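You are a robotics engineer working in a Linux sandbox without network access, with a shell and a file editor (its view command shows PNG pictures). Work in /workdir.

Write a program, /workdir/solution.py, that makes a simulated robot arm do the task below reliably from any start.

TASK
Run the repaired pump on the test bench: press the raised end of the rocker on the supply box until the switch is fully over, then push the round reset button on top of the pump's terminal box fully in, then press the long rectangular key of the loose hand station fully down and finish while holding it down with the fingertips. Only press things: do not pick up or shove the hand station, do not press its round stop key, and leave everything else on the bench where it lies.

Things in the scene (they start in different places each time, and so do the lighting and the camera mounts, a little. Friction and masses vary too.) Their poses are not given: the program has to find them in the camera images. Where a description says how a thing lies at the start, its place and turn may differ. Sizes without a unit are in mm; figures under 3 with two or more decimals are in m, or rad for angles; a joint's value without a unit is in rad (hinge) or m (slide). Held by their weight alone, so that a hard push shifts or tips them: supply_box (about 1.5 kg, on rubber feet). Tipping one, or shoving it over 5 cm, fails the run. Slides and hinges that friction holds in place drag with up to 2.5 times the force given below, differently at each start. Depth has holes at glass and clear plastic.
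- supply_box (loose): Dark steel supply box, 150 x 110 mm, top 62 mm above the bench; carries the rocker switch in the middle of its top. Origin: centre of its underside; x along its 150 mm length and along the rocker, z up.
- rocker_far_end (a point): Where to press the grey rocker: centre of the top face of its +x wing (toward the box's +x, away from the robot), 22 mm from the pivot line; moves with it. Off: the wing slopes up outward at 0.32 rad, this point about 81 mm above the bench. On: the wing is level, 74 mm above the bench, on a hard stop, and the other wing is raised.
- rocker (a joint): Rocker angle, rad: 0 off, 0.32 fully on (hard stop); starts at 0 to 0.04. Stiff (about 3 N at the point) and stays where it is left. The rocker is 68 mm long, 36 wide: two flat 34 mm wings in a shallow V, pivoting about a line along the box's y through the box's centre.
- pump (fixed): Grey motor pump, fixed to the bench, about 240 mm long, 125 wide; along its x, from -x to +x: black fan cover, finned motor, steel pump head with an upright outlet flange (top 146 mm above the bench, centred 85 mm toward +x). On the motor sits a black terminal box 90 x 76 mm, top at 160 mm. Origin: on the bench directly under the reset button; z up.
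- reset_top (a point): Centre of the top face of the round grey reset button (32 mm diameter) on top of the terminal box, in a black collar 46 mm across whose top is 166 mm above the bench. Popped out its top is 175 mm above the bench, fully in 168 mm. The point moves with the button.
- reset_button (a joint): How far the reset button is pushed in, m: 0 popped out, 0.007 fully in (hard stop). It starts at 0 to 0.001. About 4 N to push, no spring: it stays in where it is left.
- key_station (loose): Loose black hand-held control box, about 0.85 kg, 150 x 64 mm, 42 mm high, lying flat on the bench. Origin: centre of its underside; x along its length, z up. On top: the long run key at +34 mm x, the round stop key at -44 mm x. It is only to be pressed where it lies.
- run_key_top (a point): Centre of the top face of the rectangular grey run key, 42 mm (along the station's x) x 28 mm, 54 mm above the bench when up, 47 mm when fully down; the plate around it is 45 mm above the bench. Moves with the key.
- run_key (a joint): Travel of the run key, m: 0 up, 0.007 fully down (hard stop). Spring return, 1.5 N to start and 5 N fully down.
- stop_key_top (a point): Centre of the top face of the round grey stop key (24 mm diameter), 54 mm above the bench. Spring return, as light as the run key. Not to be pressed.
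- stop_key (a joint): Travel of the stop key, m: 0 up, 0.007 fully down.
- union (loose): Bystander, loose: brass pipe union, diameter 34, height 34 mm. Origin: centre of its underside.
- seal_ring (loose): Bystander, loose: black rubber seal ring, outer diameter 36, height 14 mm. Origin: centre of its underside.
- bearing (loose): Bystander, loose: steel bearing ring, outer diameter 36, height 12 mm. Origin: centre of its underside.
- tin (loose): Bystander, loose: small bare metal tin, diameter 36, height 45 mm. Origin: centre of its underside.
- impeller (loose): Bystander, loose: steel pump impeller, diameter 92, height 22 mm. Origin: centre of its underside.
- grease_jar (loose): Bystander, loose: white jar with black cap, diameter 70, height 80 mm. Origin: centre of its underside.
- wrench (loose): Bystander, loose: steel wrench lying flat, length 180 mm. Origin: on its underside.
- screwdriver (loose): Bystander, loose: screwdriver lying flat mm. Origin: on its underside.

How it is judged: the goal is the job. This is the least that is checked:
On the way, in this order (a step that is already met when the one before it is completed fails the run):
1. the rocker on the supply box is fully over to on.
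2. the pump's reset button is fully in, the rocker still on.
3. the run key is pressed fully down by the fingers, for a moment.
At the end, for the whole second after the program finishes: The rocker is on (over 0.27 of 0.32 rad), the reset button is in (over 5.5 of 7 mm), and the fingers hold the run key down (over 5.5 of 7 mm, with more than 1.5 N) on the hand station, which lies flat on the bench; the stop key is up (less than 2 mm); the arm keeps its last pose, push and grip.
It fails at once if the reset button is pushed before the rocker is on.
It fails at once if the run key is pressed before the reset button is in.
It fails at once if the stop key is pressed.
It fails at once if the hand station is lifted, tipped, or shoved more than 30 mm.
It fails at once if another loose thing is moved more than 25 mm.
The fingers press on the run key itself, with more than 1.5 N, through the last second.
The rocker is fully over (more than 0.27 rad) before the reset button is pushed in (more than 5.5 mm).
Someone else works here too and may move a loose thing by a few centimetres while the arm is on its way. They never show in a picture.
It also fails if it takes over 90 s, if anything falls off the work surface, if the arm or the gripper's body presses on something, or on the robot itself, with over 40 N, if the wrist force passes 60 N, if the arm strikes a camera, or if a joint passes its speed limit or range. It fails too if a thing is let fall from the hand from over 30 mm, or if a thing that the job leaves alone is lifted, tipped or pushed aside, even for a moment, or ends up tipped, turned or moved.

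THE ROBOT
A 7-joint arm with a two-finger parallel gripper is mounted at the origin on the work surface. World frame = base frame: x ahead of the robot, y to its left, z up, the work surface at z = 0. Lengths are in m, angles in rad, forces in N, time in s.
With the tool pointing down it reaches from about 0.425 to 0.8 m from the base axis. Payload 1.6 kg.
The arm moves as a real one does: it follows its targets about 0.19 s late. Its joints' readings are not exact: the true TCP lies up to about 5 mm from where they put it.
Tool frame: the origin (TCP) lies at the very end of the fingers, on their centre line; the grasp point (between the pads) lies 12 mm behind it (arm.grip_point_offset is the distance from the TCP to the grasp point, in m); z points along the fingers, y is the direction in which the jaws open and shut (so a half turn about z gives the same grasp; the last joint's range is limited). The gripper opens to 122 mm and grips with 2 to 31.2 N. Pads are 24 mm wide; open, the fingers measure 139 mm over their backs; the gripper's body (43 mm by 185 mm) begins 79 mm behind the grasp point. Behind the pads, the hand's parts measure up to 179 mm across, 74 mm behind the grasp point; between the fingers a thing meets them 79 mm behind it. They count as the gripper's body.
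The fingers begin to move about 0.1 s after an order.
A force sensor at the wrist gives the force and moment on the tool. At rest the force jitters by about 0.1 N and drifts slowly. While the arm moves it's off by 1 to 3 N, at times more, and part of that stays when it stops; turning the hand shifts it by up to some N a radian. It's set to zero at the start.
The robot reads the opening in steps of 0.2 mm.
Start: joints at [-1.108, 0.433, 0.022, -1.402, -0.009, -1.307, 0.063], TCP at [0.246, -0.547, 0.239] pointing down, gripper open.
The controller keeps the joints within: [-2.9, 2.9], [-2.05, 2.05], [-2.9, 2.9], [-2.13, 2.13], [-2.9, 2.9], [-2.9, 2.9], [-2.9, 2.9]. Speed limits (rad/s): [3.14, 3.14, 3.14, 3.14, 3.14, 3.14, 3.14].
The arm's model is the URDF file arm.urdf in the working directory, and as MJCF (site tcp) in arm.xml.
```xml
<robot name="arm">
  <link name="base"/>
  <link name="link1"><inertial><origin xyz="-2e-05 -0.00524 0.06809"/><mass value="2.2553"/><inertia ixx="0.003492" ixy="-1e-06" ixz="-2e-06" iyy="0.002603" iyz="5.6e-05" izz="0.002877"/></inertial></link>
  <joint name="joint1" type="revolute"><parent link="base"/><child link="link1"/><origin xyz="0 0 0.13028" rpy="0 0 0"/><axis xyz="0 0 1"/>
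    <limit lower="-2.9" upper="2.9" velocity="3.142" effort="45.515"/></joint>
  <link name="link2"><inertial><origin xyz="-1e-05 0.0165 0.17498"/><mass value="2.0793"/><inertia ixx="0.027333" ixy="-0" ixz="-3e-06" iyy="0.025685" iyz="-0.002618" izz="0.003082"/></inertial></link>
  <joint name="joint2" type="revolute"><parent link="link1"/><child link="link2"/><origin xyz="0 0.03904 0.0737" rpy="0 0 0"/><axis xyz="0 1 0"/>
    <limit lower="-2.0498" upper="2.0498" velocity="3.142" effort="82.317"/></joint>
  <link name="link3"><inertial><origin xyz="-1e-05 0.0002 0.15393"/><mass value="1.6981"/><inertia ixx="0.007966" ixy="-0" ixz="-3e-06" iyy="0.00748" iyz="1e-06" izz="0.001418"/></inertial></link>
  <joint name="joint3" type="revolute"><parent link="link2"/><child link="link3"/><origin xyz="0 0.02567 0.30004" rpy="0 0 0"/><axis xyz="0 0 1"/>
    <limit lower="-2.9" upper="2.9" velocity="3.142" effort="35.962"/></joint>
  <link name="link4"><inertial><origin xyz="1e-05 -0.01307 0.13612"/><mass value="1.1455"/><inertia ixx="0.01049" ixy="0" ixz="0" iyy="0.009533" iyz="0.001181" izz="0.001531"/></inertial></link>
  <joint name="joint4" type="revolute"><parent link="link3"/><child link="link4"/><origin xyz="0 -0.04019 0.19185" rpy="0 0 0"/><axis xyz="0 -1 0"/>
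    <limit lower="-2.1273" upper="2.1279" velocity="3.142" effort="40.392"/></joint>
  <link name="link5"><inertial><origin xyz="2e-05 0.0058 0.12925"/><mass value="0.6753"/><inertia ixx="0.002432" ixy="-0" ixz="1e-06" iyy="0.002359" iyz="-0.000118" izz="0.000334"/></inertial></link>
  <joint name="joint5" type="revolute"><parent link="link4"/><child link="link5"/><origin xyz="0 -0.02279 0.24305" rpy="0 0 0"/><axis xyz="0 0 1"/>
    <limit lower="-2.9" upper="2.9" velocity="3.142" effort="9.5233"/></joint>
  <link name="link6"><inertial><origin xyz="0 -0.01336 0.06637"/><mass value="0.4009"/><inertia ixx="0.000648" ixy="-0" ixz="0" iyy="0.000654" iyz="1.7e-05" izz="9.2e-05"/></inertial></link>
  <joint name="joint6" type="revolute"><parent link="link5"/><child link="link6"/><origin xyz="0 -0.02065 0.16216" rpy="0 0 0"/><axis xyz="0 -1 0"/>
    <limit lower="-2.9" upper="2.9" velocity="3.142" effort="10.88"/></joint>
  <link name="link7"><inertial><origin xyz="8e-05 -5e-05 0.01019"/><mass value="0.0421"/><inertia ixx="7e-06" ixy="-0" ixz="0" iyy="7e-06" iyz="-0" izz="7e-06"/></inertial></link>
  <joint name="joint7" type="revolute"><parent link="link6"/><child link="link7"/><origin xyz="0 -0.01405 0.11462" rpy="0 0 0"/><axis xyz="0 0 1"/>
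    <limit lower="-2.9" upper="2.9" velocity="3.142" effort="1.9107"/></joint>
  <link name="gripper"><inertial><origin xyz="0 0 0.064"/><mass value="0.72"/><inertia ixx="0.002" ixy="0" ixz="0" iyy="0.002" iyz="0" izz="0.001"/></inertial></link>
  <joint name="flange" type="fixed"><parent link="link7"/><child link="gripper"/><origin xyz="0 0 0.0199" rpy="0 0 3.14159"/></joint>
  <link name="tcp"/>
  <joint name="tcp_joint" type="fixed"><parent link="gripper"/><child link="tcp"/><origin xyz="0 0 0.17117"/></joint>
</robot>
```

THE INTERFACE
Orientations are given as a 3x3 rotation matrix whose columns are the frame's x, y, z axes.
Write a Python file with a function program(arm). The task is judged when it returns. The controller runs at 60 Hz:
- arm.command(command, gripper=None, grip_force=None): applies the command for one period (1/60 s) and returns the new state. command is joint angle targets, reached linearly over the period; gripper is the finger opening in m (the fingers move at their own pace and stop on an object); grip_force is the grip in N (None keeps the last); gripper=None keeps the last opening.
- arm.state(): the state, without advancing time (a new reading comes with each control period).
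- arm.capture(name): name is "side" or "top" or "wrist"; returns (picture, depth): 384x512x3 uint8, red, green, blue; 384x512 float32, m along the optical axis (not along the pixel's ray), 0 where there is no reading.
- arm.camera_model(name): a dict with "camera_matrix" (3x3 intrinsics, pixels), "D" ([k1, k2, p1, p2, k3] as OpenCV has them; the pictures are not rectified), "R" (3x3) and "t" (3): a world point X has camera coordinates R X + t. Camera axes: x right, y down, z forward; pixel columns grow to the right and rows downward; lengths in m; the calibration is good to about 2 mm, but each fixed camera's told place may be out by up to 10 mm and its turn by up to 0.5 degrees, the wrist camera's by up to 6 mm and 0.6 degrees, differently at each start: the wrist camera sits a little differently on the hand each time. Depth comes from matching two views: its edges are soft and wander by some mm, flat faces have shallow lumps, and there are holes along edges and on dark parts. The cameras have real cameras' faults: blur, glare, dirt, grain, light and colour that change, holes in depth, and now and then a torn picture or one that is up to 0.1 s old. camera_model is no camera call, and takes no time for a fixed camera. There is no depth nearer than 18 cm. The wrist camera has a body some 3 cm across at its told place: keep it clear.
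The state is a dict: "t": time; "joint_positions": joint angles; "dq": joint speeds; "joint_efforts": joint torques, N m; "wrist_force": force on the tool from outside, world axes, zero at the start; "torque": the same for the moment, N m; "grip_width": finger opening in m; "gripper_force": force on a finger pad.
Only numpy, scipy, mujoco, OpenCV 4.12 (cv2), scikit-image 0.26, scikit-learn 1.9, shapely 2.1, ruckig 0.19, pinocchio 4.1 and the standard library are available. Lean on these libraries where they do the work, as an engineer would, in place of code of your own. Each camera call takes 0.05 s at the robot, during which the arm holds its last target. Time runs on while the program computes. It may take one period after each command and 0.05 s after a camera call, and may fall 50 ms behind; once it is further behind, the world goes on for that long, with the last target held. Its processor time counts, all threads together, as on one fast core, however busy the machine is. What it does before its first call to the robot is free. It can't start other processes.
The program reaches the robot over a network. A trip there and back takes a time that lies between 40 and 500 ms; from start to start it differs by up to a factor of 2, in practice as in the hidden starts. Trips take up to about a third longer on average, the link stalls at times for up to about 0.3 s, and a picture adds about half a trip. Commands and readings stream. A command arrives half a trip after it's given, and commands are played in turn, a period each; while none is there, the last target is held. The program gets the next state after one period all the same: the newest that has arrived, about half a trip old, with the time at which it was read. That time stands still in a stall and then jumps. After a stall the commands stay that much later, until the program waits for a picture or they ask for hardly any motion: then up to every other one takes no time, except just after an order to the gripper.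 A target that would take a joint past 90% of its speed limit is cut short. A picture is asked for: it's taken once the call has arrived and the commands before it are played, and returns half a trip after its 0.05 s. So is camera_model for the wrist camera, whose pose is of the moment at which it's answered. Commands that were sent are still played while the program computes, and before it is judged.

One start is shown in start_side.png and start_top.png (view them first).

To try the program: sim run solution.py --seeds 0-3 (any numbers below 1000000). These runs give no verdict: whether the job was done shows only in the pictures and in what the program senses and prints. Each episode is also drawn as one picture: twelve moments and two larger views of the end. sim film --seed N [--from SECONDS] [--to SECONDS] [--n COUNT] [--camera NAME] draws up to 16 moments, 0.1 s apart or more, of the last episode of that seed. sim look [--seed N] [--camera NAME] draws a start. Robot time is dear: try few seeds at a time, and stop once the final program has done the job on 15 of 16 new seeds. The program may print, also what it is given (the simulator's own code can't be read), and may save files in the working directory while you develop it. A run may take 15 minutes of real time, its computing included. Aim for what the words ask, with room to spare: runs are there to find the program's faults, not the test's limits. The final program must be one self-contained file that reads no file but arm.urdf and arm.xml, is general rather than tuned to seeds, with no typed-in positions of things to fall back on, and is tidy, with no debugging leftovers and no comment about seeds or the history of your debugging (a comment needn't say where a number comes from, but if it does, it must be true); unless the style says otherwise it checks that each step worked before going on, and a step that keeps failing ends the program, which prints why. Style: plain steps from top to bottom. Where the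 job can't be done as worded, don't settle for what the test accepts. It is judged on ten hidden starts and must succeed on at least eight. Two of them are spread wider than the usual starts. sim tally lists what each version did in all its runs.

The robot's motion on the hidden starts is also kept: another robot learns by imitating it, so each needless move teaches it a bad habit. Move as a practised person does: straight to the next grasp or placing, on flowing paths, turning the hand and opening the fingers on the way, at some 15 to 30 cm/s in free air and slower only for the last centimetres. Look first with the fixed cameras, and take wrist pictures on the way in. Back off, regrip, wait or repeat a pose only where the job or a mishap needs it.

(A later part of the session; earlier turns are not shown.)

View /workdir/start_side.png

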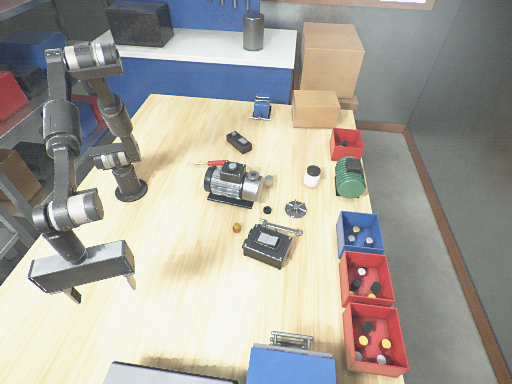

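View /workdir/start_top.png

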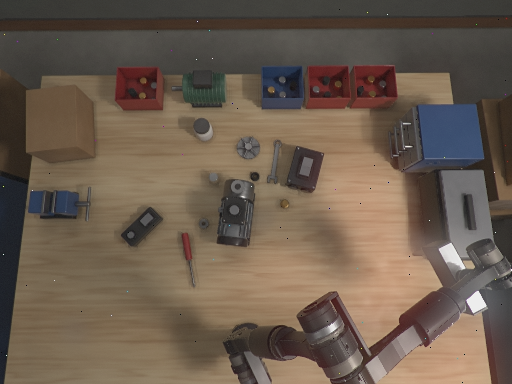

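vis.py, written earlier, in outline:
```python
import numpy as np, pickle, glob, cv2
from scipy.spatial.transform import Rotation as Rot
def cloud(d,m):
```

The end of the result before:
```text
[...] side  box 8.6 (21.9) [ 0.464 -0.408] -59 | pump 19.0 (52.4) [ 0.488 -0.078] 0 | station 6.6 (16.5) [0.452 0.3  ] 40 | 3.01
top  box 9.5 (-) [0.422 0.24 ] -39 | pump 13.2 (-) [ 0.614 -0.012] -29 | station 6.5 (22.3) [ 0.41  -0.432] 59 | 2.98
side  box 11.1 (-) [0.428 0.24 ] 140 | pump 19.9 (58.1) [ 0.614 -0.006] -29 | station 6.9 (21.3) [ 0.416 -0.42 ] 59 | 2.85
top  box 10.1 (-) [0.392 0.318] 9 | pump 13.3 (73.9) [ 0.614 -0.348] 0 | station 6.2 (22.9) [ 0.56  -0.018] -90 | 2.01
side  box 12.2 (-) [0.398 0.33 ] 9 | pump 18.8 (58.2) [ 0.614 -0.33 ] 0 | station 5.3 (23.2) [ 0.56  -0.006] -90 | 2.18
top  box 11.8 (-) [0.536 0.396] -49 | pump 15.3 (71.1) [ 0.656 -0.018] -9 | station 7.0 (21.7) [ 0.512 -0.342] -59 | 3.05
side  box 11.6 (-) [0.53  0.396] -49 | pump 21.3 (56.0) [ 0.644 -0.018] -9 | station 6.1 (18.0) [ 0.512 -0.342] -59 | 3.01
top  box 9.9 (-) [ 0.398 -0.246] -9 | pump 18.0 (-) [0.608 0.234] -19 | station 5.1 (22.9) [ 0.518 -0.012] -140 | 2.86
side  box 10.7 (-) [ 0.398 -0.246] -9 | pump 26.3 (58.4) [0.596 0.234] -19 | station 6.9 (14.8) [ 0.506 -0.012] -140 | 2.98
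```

```bash
cd /workdir; cat > solution.py <<'E'
"""Run the pump on the test bench: rocker on, reset button in, run key held down."""
from dataclasses import dataclass
from typing import Callable

import cv2
import mujoco
import numpy as np
import ruckig
from scipy import fft, ndimage
from scipy.spatial.transform import Rotation

cv2.setNumThreads(1)

DT = 1 / 60
UP = np.array([0.0, 0.0, 1.0])
TRAVEL_SPEED = 0.28
LOOK_HEIGHT = 0.075


class StepFailed(Exception):
    pass


def turn(yaw):
    c, s = np.cos(yaw), np.sin(yaw)
    return np.array([[c, -s], [s, c]])


def wrap(angle):
    return (angle + np.pi) % (2 * np.pi) - np.pi


def smoothstep(u):
    u = np.clip(u, 0, 1)
    return u * u * (3 - 2 * u)


def box_heights(x, y):
    z = np.where((abs(x) < 0.075) & (abs(y) < 0.055), 0.062, 0.0)
    z[(abs(x) < 0.042) & (abs(y) < 0.025)] = 0.068
    rocker = (abs(x) < 0.034) & (abs(y) < 0.018)
    return np.where(rocker, 0.074 + 0.33 * np.maximum(x, 0), z)


def pump_heights(x, y):
    barrel = 0.070 + np.sqrt(np.maximum(0.056**2 - y**2, 0))
    z = np.where((abs(x) < 0.120) & (abs(y) < 0.056), barrel, 0.0)
    z[np.hypot(x - 0.085, y) < 0.028] = 0.146
    z[(abs(x) < 0.045) & (abs(y) < 0.038)] = 0.160
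    z[np.hypot(x, y) < 0.023] = 0.166
    z[np.hypot(x, y) < 0.016] = 0.175
    return z


def station_heights(x, y):
    z = np.where((abs(x) < 0.075) & (abs(y) < 0.032), 0.043, 0.0)
    z[(abs(x - 0.034) < 0.021) & (abs(y) < 0.014)] = 0.054
    z[np.hypot(x + 0.044, y) < 0.012] = 0.054
    return z


@dataclass(frozen=True)
class Thing:
    name: str
    heights: Callable
    half_size: tuple
    floor: float
    press_x: float
    top: float
    bottom: float


BOX = Thing("rocker", box_heights, (0.075, 0.055), 0.045, 0.023, 0.083, 0.074)
PUMP = Thing("reset button", pump_heights, (0.120, 0.056), 0.140, 0.0, 0.175, 0.168)
STATION = Thing("run key", station_heights, (0.075, 0.032), 0.030, 0.034, 0.054, 0.047)


@dataclass
class Pose:
    xy: np.ndarray
    yaw: float
    misfit: float


def point_cloud(depth, model, step=1):
    v, u = np.nonzero(depth[::step, ::step] > 0)
    v, u = v * step, u * step
    pixels = np.c_[u, v].astype(np.float32)[:, None]
    rays = cv2.undistortPoints(pixels, model["camera_matrix"], model["D"])[:, 0]
    points = (np.c_[rays, np.ones(len(u))] * depth[v, u][:, None] - model["t"]) @ model["R"]
    return points


def level(points):
    sample = points[::17]
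    sample = sample[(abs(sample[:, 0] - 0.55) < 0.35) & (abs(sample[:, 1]) < 0.55) & (abs(sample[:, 2]) < 0.04)]
    basis = np.c_[sample[:, :2], np.ones(len(sample))]
    plane = np.array([0, 0, np.median(sample[:, 2])])
    for band in (0.015, 0.008, 0.005):
        on = abs(sample[:, 2] - basis @ plane) < band
        plane = np.linalg.lstsq(basis[on], sample[on, 2], rcond=None)[0]
    points[:, 2] -= points[:, :2] @ plane[:2] + plane[2]
    return plane


class HeightMap:
    def __init__(self, points, centre, cell, shape):
        self.cell, self.shape = cell, np.array(shape)
        self.corner = centre - cell * (self.shape // 2)
        ij = np.round((points[:, :2] - self.corner) / cell).astype(int)
        keep = ((ij >= 0) & (ij < self.shape)).all(1) & (abs(points[:, 2] - 0.09) < 0.12)
        flat = ij[keep, 0] * shape[1] + ij[keep, 1]
        count = np.bincount(flat, minlength=self.shape.prod())
        total = np.bincount(flat, points[keep, 2], self.shape.prod())
        self.z = (total / np.maximum(count, 1)).reshape(shape).astype(np.float32)
        self.seen = (count > 0).reshape(shape).astype(np.float32)


class Matcher:
    def __init__(self, thing, cell, shape, turns, floor, rim=0.015):
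        self.floor = floor
        self.yaws = wrap(np.arange(turns) * 2 * np.pi / turns)
        gx, gy = np.meshgrid(*(fft.fftfreq(n, 1 / n) * cell for n in shape), indexing="ij")
        spectra = []
        for yaw in self.yaws:
            x, y = np.cos(yaw) * gx + np.sin(yaw) * gy, np.cos(yaw) * gy - np.sin(yaw) * gx
            mask = (abs(x) < thing.half_size[0] + rim) & (abs(y) < thing.half_size[1] + rim)
            z = ndimage.gaussian_filter(np.maximum(thing.heights(x, y) - floor, 0), 0.9, mode="wrap")
            layers = np.array([mask, mask * z, mask * z * z]) / mask.sum()
            spectra.append(fft.rfft2(layers.astype(np.float32)).conj())
        self.spectra = np.array(spectra)

    def find(self, heights, allowed=None):
        pick = np.arange(len(self.yaws)) if allowed is None else np.flatnonzero(allowed)
        z = np.maximum(heights.z - np.float32(self.floor), 0)
        seen, seen_z, seen_zz = fft.rfft2(np.array([heights.seen, heights.seen * z, heights.seen * z * z]))
        mask, mask_z, mask_zz = self.spectra[pick].swapaxes(0, 1)
        cover = fft.irfft2(seen * mask)
        error = fft.irfft2(seen_zz * mask - 2 * seen_z * mask_z + seen * mask_zz) / np.maximum(cover, 0.01)
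        error[cover < 0.4] = 1
        k, i, j = np.unravel_index(error.argmin(), error.shape)
        return Pose(heights.corner + heights.cell * np.array([i, j]), self.yaws[pick[k]], np.sqrt(abs(error[k, i, j])))


class Robot:
    def __init__(self, arm):
        self.arm = arm
        self.model = mujoco.MjModel.from_xml_path("arm.xml")
        self.data = mujoco.MjData(self.model)
        self.state = arm.state()
        self.q = np.array(self.state["joint_positions"], float)
        self.position, rotation = self.forward(self.q)
        self.yaw = np.arctan2(rotation[1, 0], rotation[0, 0])
        camera = arm.camera_model("wrist")
        self.lens = camera
        self.camera_R = camera["R"] @ rotation
        self.camera_t = camera["R"] @ self.position + camera["t"]

    def forward(self, q):
        self.data.qpos[:] = q
        mujoco.mj_kinematics(self.model, self.data)
        return self.data.site_xpos[0].copy(), self.data.site_xmat[0].reshape(3, 3).copy()

    def tip(self):
        return self.forward(self.state["joint_positions"])[0]

    def step(self, position, yaw):
        c, s = np.cos(yaw), np.sin(yaw)
        wanted = np.array([[c, s, 0], [s, -c, 0], [0, 0, -1]])
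        limit = self.model.jnt_range[:, 1] - 0.06
        jp, jr = np.zeros((3, 7)), np.zeros((3, 7))
        for _ in range(2):
            p, R = self.forward(self.q)
            mujoco.mj_comPos(self.model, self.data)
            mujoco.mj_jacSite(self.model, self.data, jp, jr, 0)
            excess = self.q - np.clip(self.q, -limit, limit)
            rows = np.vstack([jp, 0.03 * jr, np.diag(1.0 * (excess != 0)), 0.01 * np.eye(7)])
            error = np.r_[position - p, 0.03 * Rotation.from_matrix(wanted @ R.T).as_rotvec(), -excess, np.zeros(7)]
            self.q = self.q + np.linalg.lstsq(rows, error, rcond=None)[0]
        self.position, self.yaw = np.array(position), yaw
        self.state = self.arm.command(self.q, gripper=0.0, grip_force=10)

    def hold(self, seconds):
        for _ in range(round(seconds / DT)):
            self.step(self.position, self.yaw)

    def follow(self, path, yaws):
        along = np.r_[0, np.cumsum(np.linalg.norm(np.diff(path, axis=0), axis=1))]
        request, motion = ruckig.InputParameter(1), ruckig.Trajectory(1)
        request.target_position = [along[-1]]
        request.max_velocity, request.max_acceleration, request.max_jerk = [TRAVEL_SPEED], [0.8], [5.0]
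        ruckig.Ruckig(1).calculate(request, motion)
        for t in np.arange(DT, motion.duration + DT, DT):
            s = motion.at_time(min(t, motion.duration))[0][0]
            self.step(np.array([np.interp(s, along, axis) for axis in path.T]), np.interp(s, along, yaws))

    def wrist_cloud(self):
        _, depth = self.arm.capture("wrist")
        self.state = self.arm.state()
        p, R = self.forward(self.state["joint_positions"])
        R = self.camera_R @ R.T
        return point_cloud(depth, dict(self.lens, R=R, t=self.camera_t - R @ p))


def arch(start, start_yaw, goal, goal_yaw, height):
    u = np.linspace(0, 1, 200)
    lift = max(height - start[2], 0)
    weights = np.array([[1, 5, 10, 10, 5, 1][k] * u**k * (1 - u) ** (5 - k) for k in range(6)]).T
    across = weights @ [0, 0, 0, 1, 1, 1]
    z = weights @ [start[2], start[2] + 0.5 * lift, height, height, (height + goal[2]) / 2, goal[2]]
    radius = np.interp(across, [0, 1], [np.hypot(*start[:2]), np.hypot(*goal[:2])])
    bearing = np.interp(across, [0, 1], [np.arctan2(start[1], start[0]), np.arctan2(goal[1], goal[0])])
    return np.c_[radius * np.cos(bearing), radius * np.sin(bearing), z], start_yaw + across * (goal_yaw - start_yaw)


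def spot(thing, pose):
    return np.r_[pose.xy + turn(pose.yaw) @ [thing.press_x, 0], thing.top]


def program(arm):
    things = (BOX, PUMP, STATION)
    far = {t: Matcher(t, 0.007, (108, 160), 36, 0.0) for t in things}
    near = {t: Matcher(t, 0.0025, (128, 128), 90, t.floor) for t in things}
    robot = Robot(arm)
    _, depth = arm.capture("top")
    points = point_cloud(depth, arm.camera_model("top"))
    level(points)
    bench = HeightMap(points, np.array([0.55, 0]), 0.007, (108, 160))
    poses = {t: far[t].find(bench, abs(far[t].yaws) < 1.58 if t is BOX else None) for t in things}
    print(poses.values())
    for thing in things:
        target = spot(thing, poses[thing])
        goal = target + LOOK_HEIGHT * UP
        robot.follow(*arch(robot.position, robot.yaw, goal, np.arctan2(goal[1], goal[0]), 0.30))
        robot.hold(0.2)
        points = robot.wrist_cloud()
        plane = level(points)
        m = near[thing]
        pose = m.find(HeightMap(points, poses[thing].xy, 0.0025, (128, 128)), abs(wrap(m.yaws - poses[thing].yaw)) < 0.6)
        print(thing.name, pose, (pose.xy - poses[thing].xy).round(4), "plane", plane.round(4), plane @ np.r_[pose.xy, 1], "track", (robot.tip() - goal).round(4))
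        target = spot(thing, pose)
        start, speed, z, zero = robot.position, 0.0, robot.position[2], robot.state["wrist_force"][2]
        while robot.state["wrist_force"][2] - zero < 11 and z > thing.bottom - 0.015:
            speed = min(speed + 0.6 * DT, 0.15, np.sqrt(0.008**2 + 2 * 0.4 * max(z - thing.top - 0.008, 0)))
            z -= speed * DT
            blend = smoothstep((start[2] - z) / 0.05)
            robot.step(np.r_[start[:2] + blend * (target - start)[:2], z], robot.yaw)
        robot.hold(1.0)
E
cat > wrap.py <<'E'


# ---- development wrapper
_program = program
def program(arm):
    import pickle, os, time
    log = dict(steps=[], caps=[], out=[])
    global print
    _p = print
    def print(*a):
        log['out'].append(' '.join(map(str, a))); _p(*a)
    class A:
        def command(s, q, **k):
            st = arm.command(q, **k); log['steps'].append((np.array(q), st)); return st
        def state(s): return arm.state()
        def camera_model(s, n):
            m = arm.camera_model(n); log.setdefault('m_' + n, m); log.setdefault('s0', arm.state()); return m
        def capture(s, n):
            a = arm.state(); r = arm.capture(n); log['caps'].append((n, r, a, arm.state(), len(log['steps']))); return r
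    try:
        _program(A())
    finally:
        name = '/workdir/logs/%d_%d.pkl' % (time.time(), os.getpid())
        pickle.dump(log, open(name, 'wb')); _p(name)
E
sed -i 's/    _p = print/    import builtins; _p = builtins.print/' wrap.py
mkdir -p logs; cat solution.py wrap.py > dev.py; sim run dev.py --seeds 0-2
```

```text
seed 0: ran (23.56 s, 0.14 s of it while the program computed)
  peaks (forces smoothed over 0.04 s; joint_speed as a share of its limit): {'wrist_N': 22.81, 'joint_speed': 0.19}
  printed:
    dict_values([Pose(xy=array([ 0.466, -0.413]), yaw=np.float64(-1.0471975511965983), misfit=np.float32(0.009587783)), Pose(xy=array([ 0.501, -0.084]), yaw=np.float64(0.0), misfit=np.float32(0.01750989)), Pose(xy=array([0.466, 0.301]), yaw=np.float64(0.6981317007977319), misfit=np.float32(0.0053712274))])
    rocker Pose(xy=array([ 0.461, -0.408]), yaw=np.float64(-1.0471975511965965), misfit=np.float32(0.002247613)) [-0.005  0.005] plane [0.0002 0.0068 0.0005] -0.0021454980436046668 track [0.0029 0.002  0.0017]
    reset button Pose(xy=array([ 0.4935, -0.0815]), yaw=np.float64(0.0), misfit=np.float32(0.0015113208)) [-0.0075  0.0025] plane [0.0064 0.0057 0.    ] 0.0027044739983477163 track [-0.0015 -0.0048  0.0013]
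    run key Pose(xy=array([0.456, 0.296]), yaw=np.float64(0.6981317007977319), misfit=np.float32(0.0015420308)) [-0.01  -0.005] plane [-0.0034  0.0077  0.0005] 0.0012304265532756156 track [-0.0004  0.0017  0.0011]
    /workdir/logs/1799215861_2604.pkl
seed 1: ran (26.77 s, 0.11 s of it while the program computed)
  peaks (forces smoothed over 0.04 s; joint_speed as a share of its limit): {'wrist_N': 22.25, 'joint_speed': 0.44}
  printed:
    dict_values([Pose(xy=array([0.55 , 0.091]), yaw=np.float64(0.6981317007977319), misfit=np.float32(0.009146279)), Pose(xy=array([ 0.459, -0.294]), yaw=np.float64(0.17453292519943275), misfit=np.float32(0.01619943)), Pose(xy=array([0.466, 0.224]), yaw=np.float64(0.8726646259971647), misfit=np.float32(0.0058994554))])
    rocker Pose(xy=array([0.55 , 0.081]), yaw=np.float64(0.6981317007977319), misfit=np.float32(0.0022313346)) [ 0.   -0.01] plane [-0.0017  0.0021 -0.0023] -0.00300659252644105 track [0.0002 0.0007 0.0018]
    reset button Pose(xy=array([ 0.344 , -0.1765]), yaw=np.float64(0.0), misfit=np.float32(0.0015040432)) [-0.115   0.1175] plane [ 0.0006 -0.0017  0.    ] 0.000548628385972486 track [0.0008 0.0013 0.0007]
    run key Pose(xy=array([0.4685, 0.2215]), yaw=np.float64(0.9075712110370517), misfit=np.float32(0.0016448316)) [ 0.0025 -0.0025] plane [-0.001   0.0019 -0.0004] -0.00046836023471236187 track [ 0.0012 -0.0012  0.0011]
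    /workdir/logs/1799215864_2605.pkl
seed 2: ran (25.97 s, 0.12 s of it while the program computed)
  peaks (forces smoothed over 0.04 s; joint_speed as a share of its limit): {'wrist_N': 25.23, 'joint_speed': 0.23}
  printed:
    dict_values([Pose(xy=array([0.417, 0.238]), yaw=np.float64(-0.698131700797731), misfit=np.float32(0.010601561)), Pose(xy=array([ 0.613, -0.014]), yaw=np.float64(-0.5235987755982983), misfit=np.float32(0.014536364)), Pose(xy=array([ 0.41 , -0.434]), yaw=np.float64(1.0471975511965974), misfit=np.float32(0.007023833))])
    rocker Pose(xy=array([0.412, 0.233]), yaw=np.float64(-0.6283185307179586), misfit=np.float32(0.002178614)) [-0.005 -0.005] plane [ 0.0033 -0.0022 -0.0036] -0.002777327747552746 track [ 0.0003 -0.0002  0.0015]
    reset button Pose(xy=array([ 0.598, -0.014]), yaw=np.float64(-0.5585053606381862), misfit=np.float32(0.0016669016)) [-0.015  0.   ] plane [ 0.0006 -0.0078 -0.0017] -0.0012751682508428696 track [0.001  0.0051 0.0015]
    run key Pose(xy=array([ 0.4  , -0.424]), yaw=np.float64(0.9773843811168241), misfit=np.float32(0.0017632161)) [-0.01  0.01] plane [-0.0039 -0.0059 -0.0051] -0.004162929028420737 track [0.0003 0.0003 0.0011]
    /workdir/logs/1799215863_2607.pkl
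seed 0 drawn, picture: /workdir/pics/film_9_0.png
seed 1 drawn, picture: /workdir/pics/film_9_1.png
seed 2 drawn, picture: /workdir/pics/film_9_2.png
3 run
```

```bash
cd /workdir; cat > v4.py <<'E'
import sys,glob,pickle,numpy as np,cv2,mujoco
import solution as S
from vis import hm
M=mujoco.MjModel.from_xml_path('arm.xml');D=mujoco.MjData(M)
def fk(q):
    D.qpos[:]=q;mujoco.mj_kinematics(M,D);return D.site_xpos[0].copy(),D.site_xmat[0].reshape(3,3).copy()
def wmodel(L,st):
    c=L['m_wrist'];p0,R0=fk(L['s0']['joint_positions']);p,R=fk(st['joint_positions'])
    R=c['R']@R0@R.T
    return dict(c,R=R,t=c['R']@p0+c['t']-R@p)
if __name__=='__main__':
  rows=[]
  for f in sorted(glob.glob('logs/*'))[:3]:
    L=pickle.load(open(f,'rb'));r=[]
    for n,(im,d),a,b,k in L['caps'][1:]:
        print('cap',a['t'],b['t'],(fk(a['joint_positions'])[0]-fk(b['joint_positions'])[0]).round(4))
        P=S.point_cloud(d,wmodel(L,b));S.level(P)
        p=fk(b['joint_positions'])[0]
        H=S.HeightMap(P,p[:2],.002,(128,128))
        top=p[2]-.075
        r+=[cv2.resize(im[60:330,110:380,::-1],(320,320)),cv2.resize(hm((H.z-top+.02)[::-1,::-1],H.seen[::-1,::-1]>0,.045),(320,320),interpolation=0)]
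    rows.append(np.hstack(r))
    if 1:
      st=L['steps']
      for c in L['caps'][1:]:
        k=c[4];print('--')
        if f!=sorted(glob.glob('logs/*'))[0]: continue
        for q,s in st[k-30:k+300:5]:
            print('%.2f cmd %.1f read %.1f'%(s['t'],fk(q)[0][2]*1e3,fk(s['joint_positions'])[0][2]*1e3),((fk(s['joint_positions'])[0]-fk(q)[0])[:2]*1e3).round(1),s['wrist_force'].round(1))
  cv2.imwrite('pics/a.png',np.vstack(rows))
E
python v4.py
```

View /workdir/pics/a.png

View /workdir/pics/film_9_0.png

```text
cap 2.5833 2.95 [0.0048 0.0013 0.0166]
cap 10.1 10.4833 [ 0.0034 -0.0006  0.0125]
cap 17.4417 17.8083 [-0.0006  0.0029  0.0163]
--
2.07 cmd 174.5 read 268.0 [-48.3 -34.4] [-0.  -1.1  0.6]
2.17 cmd 164.1 read 255.8 [-26.1 -21.4] [-1.1  0.1  0.7]
2.27 cmd 159.1 read 235.4 [ -9.8 -10.6] [-0.3  0.9  1.9]
2.34 cmd 158.0 read 219.2 [-1.5 -4.5] [0.4 1.4 0.9]
2.43 cmd 158.0 read 199.4 [4.5 0.4] [ 0.3  0.5 -1. ]
2.52 cmd 158.0 read 184.9 [6.8 2.2] [-1.5 -0.6 -0.2]
2.96 cmd 157.8 read 159.6 [2.8 1.9] [-0.5  0.2  1. ]
3.04 cmd 154.5 read 158.9 [1.7 0.9] [-0.7 -0.1  1. ]
3.12 cmd 147.0 read 158.5 [ 1.5 -0.2] [-0.3  0.2  0.4]
3.19 cmd 135.5 read 158.3 [ 2.6 -1.9] [-0.4 -0.4  0.6]
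3.29 cmd 123.0 read 158.0 [ 4.1 -4. ] [-0.5 -0.1  0.7]
3.38 cmd 111.0 read 156.4 [ 5.1 -5.2] [-1.  -0.7  0.8]
3.46 cmd 101.6 read 151.8 [ 4.8 -5.2] [-0.5  0.1  1.5]
3.52 cmd 95.0 read 146.4 [ 4.1 -5. ] [0.1 0.4 0.3]
3.63 cmd 91.5 read 131.8 [ 1.2 -3.8] [-1.7 -0.4 -1.1]
3.71 cmd 90.5 read 121.5 [-0.5 -3.1] [-0.9 -1.2  0.7]
3.78 cmd 89.8 read 111.8 [-1.4 -2.5] [-0.6 -0.8  1.5]
3.85 cmd 89.2 read 104.6 [-1.6 -2.1] [ 0.2 -0.3  0.7]
3.97 cmd 88.5 read 96.0 [-1.3 -1.2] [-1.  -0.1  0.1]
4.04 cmd 87.8 read 93.2 [-0.7 -0.7] [-0.6  0.1  1.1]
4.12 cmd 87.2 read 91.5 [-0.2 -0.5] [-0.7 -0.6  0.6]
4.21 cmd 86.5 read 90.4 [ 0.  -0.3] [-0.4 -0.2  0.9]
4.29 cmd 85.8 read 89.5 [ 0.1 -0.1] [-0.8  0.   0.7]
4.37 cmd 85.2 read 88.8 [ 0.2 -0. ] [-0.8  0.1  0.4]
4.46 cmd 84.5 read 88.0 [0.2 0. ] [-0.4  0.1  0.5]
4.53 cmd 83.8 read 87.3 [0.1 0. ] [-0.6  0.3  0.3]
4.61 cmd 83.2 read 86.7 [0.1 0. ] [-0.7  0.   0.8]
4.70 cmd 82.5 read 86.0 [0.1 0. ] [-0.9 -0.2  0.9]
4.79 cmd 81.8 read 85.2 [0. 0.] [-0.8 -0.3  0.7]
4.88 cmd 81.2 read 84.5 [0. 0.] [-0.7 -0.4  0.7]
4.97 cmd 80.5 read 84.1 [ 0.1 -0.1] [-0.6  0.1  1.8]
5.04 cmd 79.8 read 83.9 [ 0.1 -0.1] [-0.9 -0.3  2.6]
5.12 cmd 79.2 read 83.8 [ 0.1 -0.1] [-1.2  0.1  3.8]
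5.21 cmd 78.5 read 83.5 [ 0.1 -0.2] [-0.7 -0.3  4.6]
5.29 cmd 77.8 read 82.7 [ 0.3 -0.5] [-0.6 -0.4  4.9]
5.37 cmd 77.2 read 81.8 [ 0.5 -0.8] [-0.7 -0.2  5.1]
5.46 cmd 76.5 read 80.6 [ 0.7 -1.2] [-1.2 -0.5  5.1]
5.53 cmd 75.8 read 79.9 [ 0.8 -1.4] [-0.3 -0.8  5.1]
5.60 cmd 75.2 read 79.4 [ 0.9 -1.5] [-0.2 -1.2  5. ]
5.70 cmd 74.5 read 78.7 [ 0.9 -1.7] [ 0.  -1.2  5.3]
5.78 cmd 73.8 read 78.0 [ 1.  -1.9] [ 0.5 -1.7  5.3]
5.88 cmd 73.2 read 77.3 [ 1.1 -2. ] [ 0.5 -1.6  5.5]
5.97 cmd 72.5 read 76.7 [ 1.1 -2.2] [ 0.9 -1.6  5.6]
6.03 cmd 71.8 read 76.2 [ 1.2 -2.2] [ 0.8 -1.4  5.1]
6.12 cmd 71.2 read 75.5 [ 1.3 -2.4] [ 0.6 -1.3  5.1]
6.21 cmd 70.5 read 74.9 [ 1.3 -2.5] [ 0.5 -1.7  5.1]
6.29 cmd 69.8 read 74.4 [ 1.4 -2.5] [ 0.6 -1.7  6.2]
6.36 cmd 69.2 read 74.4 [ 1.4 -2.5] [ 0.5 -1.1  7.1]
6.46 cmd 68.5 read 74.3 [ 1.4 -2.5] [ 0.1 -0.7  8.8]
6.53 cmd 67.8 read 74.2 [ 1.4 -2.5] [-0.4 -0.3  9.9]
6.62 cmd 67.2 read 74.2 [ 1.4 -2.5] [-0.4  0.3 11.5]
6.71 cmd 66.8 read 74.2 [ 1.4 -2.5] [-0.5  0.1 12.4]
6.78 cmd 66.8 read 74.2 [ 1.4 -2.5] [-0.4 -0.2 13.4]
6.88 cmd 66.8 read 74.1 [ 1.4 -2.5] [-0.4 -0.1 14.6]
6.96 cmd 66.8 read 74.1 [ 1.4 -2.5] [-0.7  0.3 15.8]
7.04 cmd 66.8 read 74.1 [ 1.4 -2.5] [-1.   0.7 16.8]
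7.12 cmd 66.8 read 74.1 [ 1.4 -2.5] [-1.3  0.6 17.1]
7.20 cmd 66.8 read 74.1 [ 1.4 -2.5] [-1.2  1.1 17.1]
7.29 cmd 66.8 read 74.1 [ 1.4 -2.5] [-1.3  1.3 17.2]
7.38 cmd 66.8 read 74.1 [ 1.4 -2.5] [-0.8  1.  17.3]
7.45 cmd 66.8 read 74.1 [ 1.4 -2.5] [-1.1  0.9 17.5]
7.54 cmd 66.8 read 74.1 [ 1.4 -2.5] [-1.1  1.4 17.5]
7.62 cmd 66.8 read 74.1 [ 1.4 -2.5] [-1.3  1.  17.5]
7.72 cmd 66.8 read 74.1 [ 1.4 -2.5] [-0.9  1.1 17.4]
7.76 cmd 68.1 read 74.1 [ 1.4 -2.5] [-1.2  1.1 17.2]
7.87 cmd 73.4 read 74.1 [ 1.4 -2.5] [-1.2  0.9 17.3]
--
9.64 cmd 265.4 read 277.5 [ 15.9 -99.5] [ 2.1 -2.7  2. ]
9.72 cmd 256.3 read 279.1 [ 15.3 -82.1] [-1.8  0.4 -0.6]
9.81 cmd 251.2 read 279.0 [ 13.5 -65.1] [-0.7 -0.9  0.4]
9.90 cmd 250.0 read 277.1 [  8.1 -46.2] [-2.9  0.6  0.1]
9.97 cmd 250.0 read 274.0 [  4.7 -31.9] [-4.1  0.8 -0.7]
10.07 cmd 250.0 read 266.7 [  1.5 -10.8] [-1.5  1.3 -0.4]
10.50 cmd 249.8 read 251.2 [-1.5 -4.7] [-1.2 -0.4  1.1]
10.58 cmd 246.5 read 251.1 [-1. -4.] [-1.4 -0.9  1.1]
10.66 cmd 239.0 read 251.0 [ 0.1 -2.8] [-0.7 -1.1  1.1]
10.73 cmd 227.5 read 251.0 [ 2.7 -2.5] [-1.1 -0.8  0.7]
10.83 cmd 215.0 read 250.8 [ 5.6 -2.6] [-1.6 -0.8  0.8]
10.92 cmd 203.0 read 249.4 [ 7.3 -2.6] [-0.7 -0.9  1.1]
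11.00 cmd 193.6 read 244.7 [ 7.3 -1.8] [-0.8 -0.8  0.7]
11.08 cmd 187.0 read 235.8 [ 6.4 -0.6] [-1.2 -1.5 -0.1]
11.16 cmd 183.5 read 226.5 [4.6 0.7] [-2.5  0.4  0.3]
11.23 cmd 182.5 read 216.9 [3.  1.3] [-1.9  0.8  1.1]
11.32 cmd 181.8 read 206.3 [1.6 1.6] [-2.4 -1.4  0.9]
11.42 cmd 181.2 read 195.6 [0.7 1.4] [-1.5 -1.9 -0.9]
11.49 cmd 180.5 read 189.8 [0.4 0.9] [-1.6 -0.1 -1.1]
11.57 cmd 179.8 read 185.9 [0.2 0.6] [-1.4 -0.5  0.8]
11.67 cmd 179.2 read 183.7 [0.2 0.3] [-1.5 -1.   1.2]
11.75 cmd 178.5 read 182.5 [0.2 0.2] [-1.1 -1.2  1. ]
11.83 cmd 177.8 read 181.6 [0.2 0.1] [-1.5 -0.7  0.7]
11.92 cmd 177.2 read 180.8 [0.1 0. ] [-0.8 -0.7  1. ]
11.98 cmd 176.5 read 180.2 [ 0.1 -0. ] [-0.9 -0.5  0.9]
12.08 cmd 175.8 read 179.3 [ 0.1 -0. ] [-1.1 -0.6  0.7]
12.14 cmd 175.2 read 178.8 [ 0.1 -0. ] [-1.1 -0.6  0.5]
12.23 cmd 174.5 read 178.0 [ 0. -0.] [-1.2 -0.3  0.9]
12.33 cmd 173.8 read 177.2 [ 0. -0.] [-1.1 -0.1  1.2]
12.42 cmd 173.2 read 176.5 [ 0. -0.] [-1.8 -0.   0.6]
12.50 cmd 172.5 read 175.9 [ 0. -0.] [-1.2 -0.2  0.9]
12.57 cmd 171.8 read 175.3 [ 0. -0.] [-1.2 -0.1  1. ]
12.66 cmd 171.2 read 175.2 [ 0.1 -0. ] [-1.  -0.1  3.7]
12.73 cmd 170.5 read 175.2 [ 0.1 -0. ] [-2.3 -0.1  5.1]
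12.84 cmd 169.8 read 174.2 [ 0.1 -0. ] [-2.4 -0.1  5.3]
12.92 cmd 169.2 read 173.6 [ 0.1 -0. ] [-2.2 -0.4  5. ]
12.98 cmd 168.5 read 173.1 [ 0.1 -0. ] [-2.2 -0.4  5.5]
13.05 cmd 167.8 read 172.5 [ 0.1 -0. ] [-2.1 -0.4  5.3]
13.17 cmd 167.2 read 171.6 [ 0.1 -0. ] [-2.2 -0.   5.5]
13.25 cmd 166.5 read 170.9 [ 0.1 -0. ] [-2.1 -0.2  5.3]
13.33 cmd 165.8 read 170.3 [ 0.1 -0. ] [-2.3 -0.3  5. ]
13.38 cmd 165.2 read 169.9 [ 0.1 -0. ] [-2.1 -0.2  4.9]
13.50 cmd 164.5 read 168.9 [ 0.1 -0. ] [-2.5 -0.1  5. ]
13.57 cmd 163.8 read 168.8 [ 0.1 -0. ] [-3.  -0.1  7.3]
13.66 cmd 163.2 read 168.8 [ 0.1 -0. ] [-3.5 -0.   9.5]
13.74 cmd 162.5 read 168.8 [ 0.1 -0. ] [-4.3  0.2 11.4]
13.83 cmd 162.2 read 168.8 [ 0.1 -0. ] [-5.3  0.3 13.3]
13.93 cmd 162.2 read 168.7 [ 0.1 -0. ] [-5.6  0.2 15.6]
14.00 cmd 162.2 read 168.7 [ 0.1 -0. ] [-6.2  0.7 17.1]
14.07 cmd 162.2 read 168.7 [ 0.1 -0. ] [-6.8  0.8 18.5]
14.16 cmd 162.2 read 168.6 [ 0.1 -0. ] [-7.2  0.7 19.8]
14.25 cmd 162.2 read 168.6 [ 0.1 -0. ] [-7.6  0.8 20.5]
14.32 cmd 162.2 read 168.6 [ 0.1 -0. ] [-7.8  0.9 20.7]
14.42 cmd 162.2 read 168.6 [ 0.1 -0. ] [-7.6  1.2 20.9]
14.49 cmd 162.2 read 168.6 [ 0.1 -0. ] [-7.6  0.9 20.6]
14.57 cmd 162.2 read 168.6 [ 0.1 -0. ] [-7.6  0.7 21. ]
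14.65 cmd 162.2 read 168.6 [ 0.1 -0. ] [-7.8  0.8 20.7]
14.75 cmd 162.2 read 168.6 [ 0.1 -0. ] [-7.9  0.7 20.8]
14.82 cmd 162.3 read 168.6 [ 0.1 -0. ] [-7.7  0.9 20.8]
14.92 cmd 164.2 read 168.6 [ 0.1 -0. ] [-7.6  0.7 20.7]
15.00 cmd 170.6 read 168.6 [ 0.1 -0.1] [-7.8  0.8 20.7]
15.07 cmd 182.4 read 168.6 [-0.1 -0.7] [-7.8  0.9 20.6]
15.16 cmd 199.4 read 168.6 [-1.5 -4. ] [-7.7  0.9 20.6]
15.25 cmd 218.3 read 168.6 [ -5.4 -13.8] [-6.7  0.9 20. ]
15.33 cmd 233.8 read 168.8 [-11.3 -30. ] [-2.1 -0.7  8. ]
15.42 cmd 244.9 read 170.2 [-19.7 -49.3] [-1.9 -1.1  0.8]
--
16.98 cmd 144.1 read 232.6 [ 20.3 -54.7] [-2.6 -1.3  1.5]
17.05 cmd 134.3 read 221.6 [ 15.3 -37.7] [-0.5 -2.9  2. ]
17.13 cmd 129.9 read 206.5 [  9.7 -20.9] [-1.9  0.   3.9]
17.19 cmd 129.0 read 194.0 [  6.6 -12.1] [-1.4 -2.   0.9]
17.30 cmd 129.0 read 170.3 [ 2.3 -1.8] [-3.7 -0.8  0.4]
17.37 cmd 129.0 read 157.6 [0.2 2.5] [-1.9 -1.3 -0.5]
17.83 cmd 128.8 read 130.0 [-0.4  1.7] [-2.  -1.1  0.7]
17.91 cmd 125.5 read 129.7 [-0.4  1.6] [-1.9 -1.1  0.6]
17.98 cmd 118.0 read 129.4 [0.7 2. ] [-2.1 -1.1  0.7]
18.07 cmd 106.5 read 129.3 [3.7 3.3] [-1.7 -1.1  1. ]
18.16 cmd 94.0 read 128.9 [7.6 4.8] [-1.9 -1.6  0.9]
18.22 cmd 82.0 read 127.7 [9.8 5.7] [-2.2 -2.1  1.1]
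18.31 cmd 72.6 read 122.8 [9.8 4.8] [-1.4 -1.7  1.8]
18.41 cmd 66.0 read 112.6 [8.3 2.3] [-2.1 -1.5  2.1]
18.48 cmd 62.5 read 103.1 [6. 0.] [-2.  -2.4 -0.5]
18.57 cmd 61.5 read 92.3 [ 3.7 -2. ] [-2.8 -1.   1.5]
18.63 cmd 60.8 read 85.2 [ 2.5 -2.6] [-2.3 -0.6 -0. ]
18.71 cmd 60.2 read 77.1 [ 1.5 -2.6] [-1.4 -1.   1. ]
18.82 cmd 59.5 read 68.4 [ 0.6 -1.6] [-2.   0.4  0.8]
18.91 cmd 58.8 read 64.4 [ 0.2 -0.8] [-1.2 -1.6  0.7]
18.98 cmd 58.2 read 62.7 [ 0.1 -0.3] [-1.5 -1.8  0.5]
19.07 cmd 57.5 read 61.5 [0. 0.] [-1.9 -2.   0.5]
19.14 cmd 56.8 read 60.7 [0.  0.1] [-2.  -1.8  0.8]
19.24 cmd 56.2 read 59.8 [-0.   0.2] [-2.2 -1.2  1. ]
19.33 cmd 55.5 read 59.0 [-0.   0.1] [-2.1 -1.6  0.2]
19.41 cmd 54.8 read 58.3 [-0.   0.1] [-2.  -1.5  0.6]
19.46 cmd 54.2 read 57.9 [-0.   0.1] [-2.1 -1.4  0.8]
19.56 cmd 53.5 read 57.0 [-0.   0.1] [-1.5 -1.6  0.9]
19.66 cmd 52.8 read 56.2 [0. 0.] [-1.9 -0.9  1. ]
19.73 cmd 52.2 read 55.7 [0. 0.] [-1.9 -1.3  1. ]
19.82 cmd 51.5 read 54.9 [ 0. -0.] [-1.9 -1.6  1.2]
19.91 cmd 50.8 read 54.6 [ 0. -0.] [-2.  -1.5  2.3]
19.98 cmd 50.2 read 54.2 [ 0. -0.] [-2.1 -1.8  2.5]
20.07 cmd 49.5 read 53.4 [0. 0.] [-1.7 -1.6  2.4]
20.16 cmd 48.8 read 52.7 [0. 0.] [-1.9 -1.8  3.3]
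20.24 cmd 48.2 read 52.0 [0. 0.] [-2.5 -1.7  3.7]
20.32 cmd 47.5 read 51.3 [0. 0.] [-2.1 -1.6  3.7]
20.38 cmd 46.8 read 50.8 [0. 0.] [-2.2 -1.8  4.2]
20.49 cmd 46.2 read 49.9 [0. 0.] [-2.8 -1.9  4.3]
20.57 cmd 45.5 read 49.2 [0. 0.] [-2.2 -2.   4.8]
20.62 cmd 44.8 read 48.8 [0. 0.] [-2.4 -1.9  4.7]
20.72 cmd 44.2 read 48.1 [0. 0.] [-2.7 -2.2  5.1]
20.82 cmd 43.5 read 47.5 [0. 0.] [-3.1 -2.2  6.6]
20.89 cmd 42.8 read 47.5 [0. 0.] [-3.7 -3.   8.9]
20.98 cmd 42.2 read 47.4 [0. 0.] [-4.4 -3.1 10.6]
21.07 cmd 41.8 read 47.4 [0. 0.] [-5.  -3.4 13.3]
21.16 cmd 41.8 read 47.3 [0. 0.] [-5.6 -4.  15.4]
21.24 cmd 41.8 read 47.2 [0. 0.] [-6.2 -4.3 17.5]
21.32 cmd 41.8 read 47.2 [0. 0.] [-6.7 -4.8 19.2]
21.41 cmd 41.8 read 47.2 [0. 0.] [-7.6 -4.5 21.2]
21.49 cmd 41.8 read 47.2 [0. 0.] [-7.7 -4.9 21.4]
21.58 cmd 41.8 read 47.1 [0.1 0. ] [-7.7 -5.  21.5]
21.65 cmd 41.8 read 47.1 [0. 0.] [-7.6 -4.8 21.8]
21.73 cmd 41.8 read 47.1 [0. 0.] [-7.5 -5.1 22. ]
21.82 cmd 41.8 read 47.1 [0. 0.] [-7.5 -5.2 21.8]
21.90 cmd 41.8 read 47.1 [0. 0.] [-7.8 -5.  21.8]
21.99 cmd 41.8 read 47.1 [0. 0.] [-7.5 -5.2 21.8]
cap 4.75 5.175 [0.0019 0.0047 0.0238]
cap 11.9333 12.3583 [-0.0074  0.0053  0.0097]
cap 19.5583 20.0583 [0.0128 0.0104 0.0425]
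--
--
--
cap 4.3 4.65 [0.0022 0.0027 0.0171]
cap 11.95 12.3333 [0.0011 0.0036 0.0049]
cap 20.6583 21.0167 [ 0.0021 -0.0009  0.0125]
--
--
--
```

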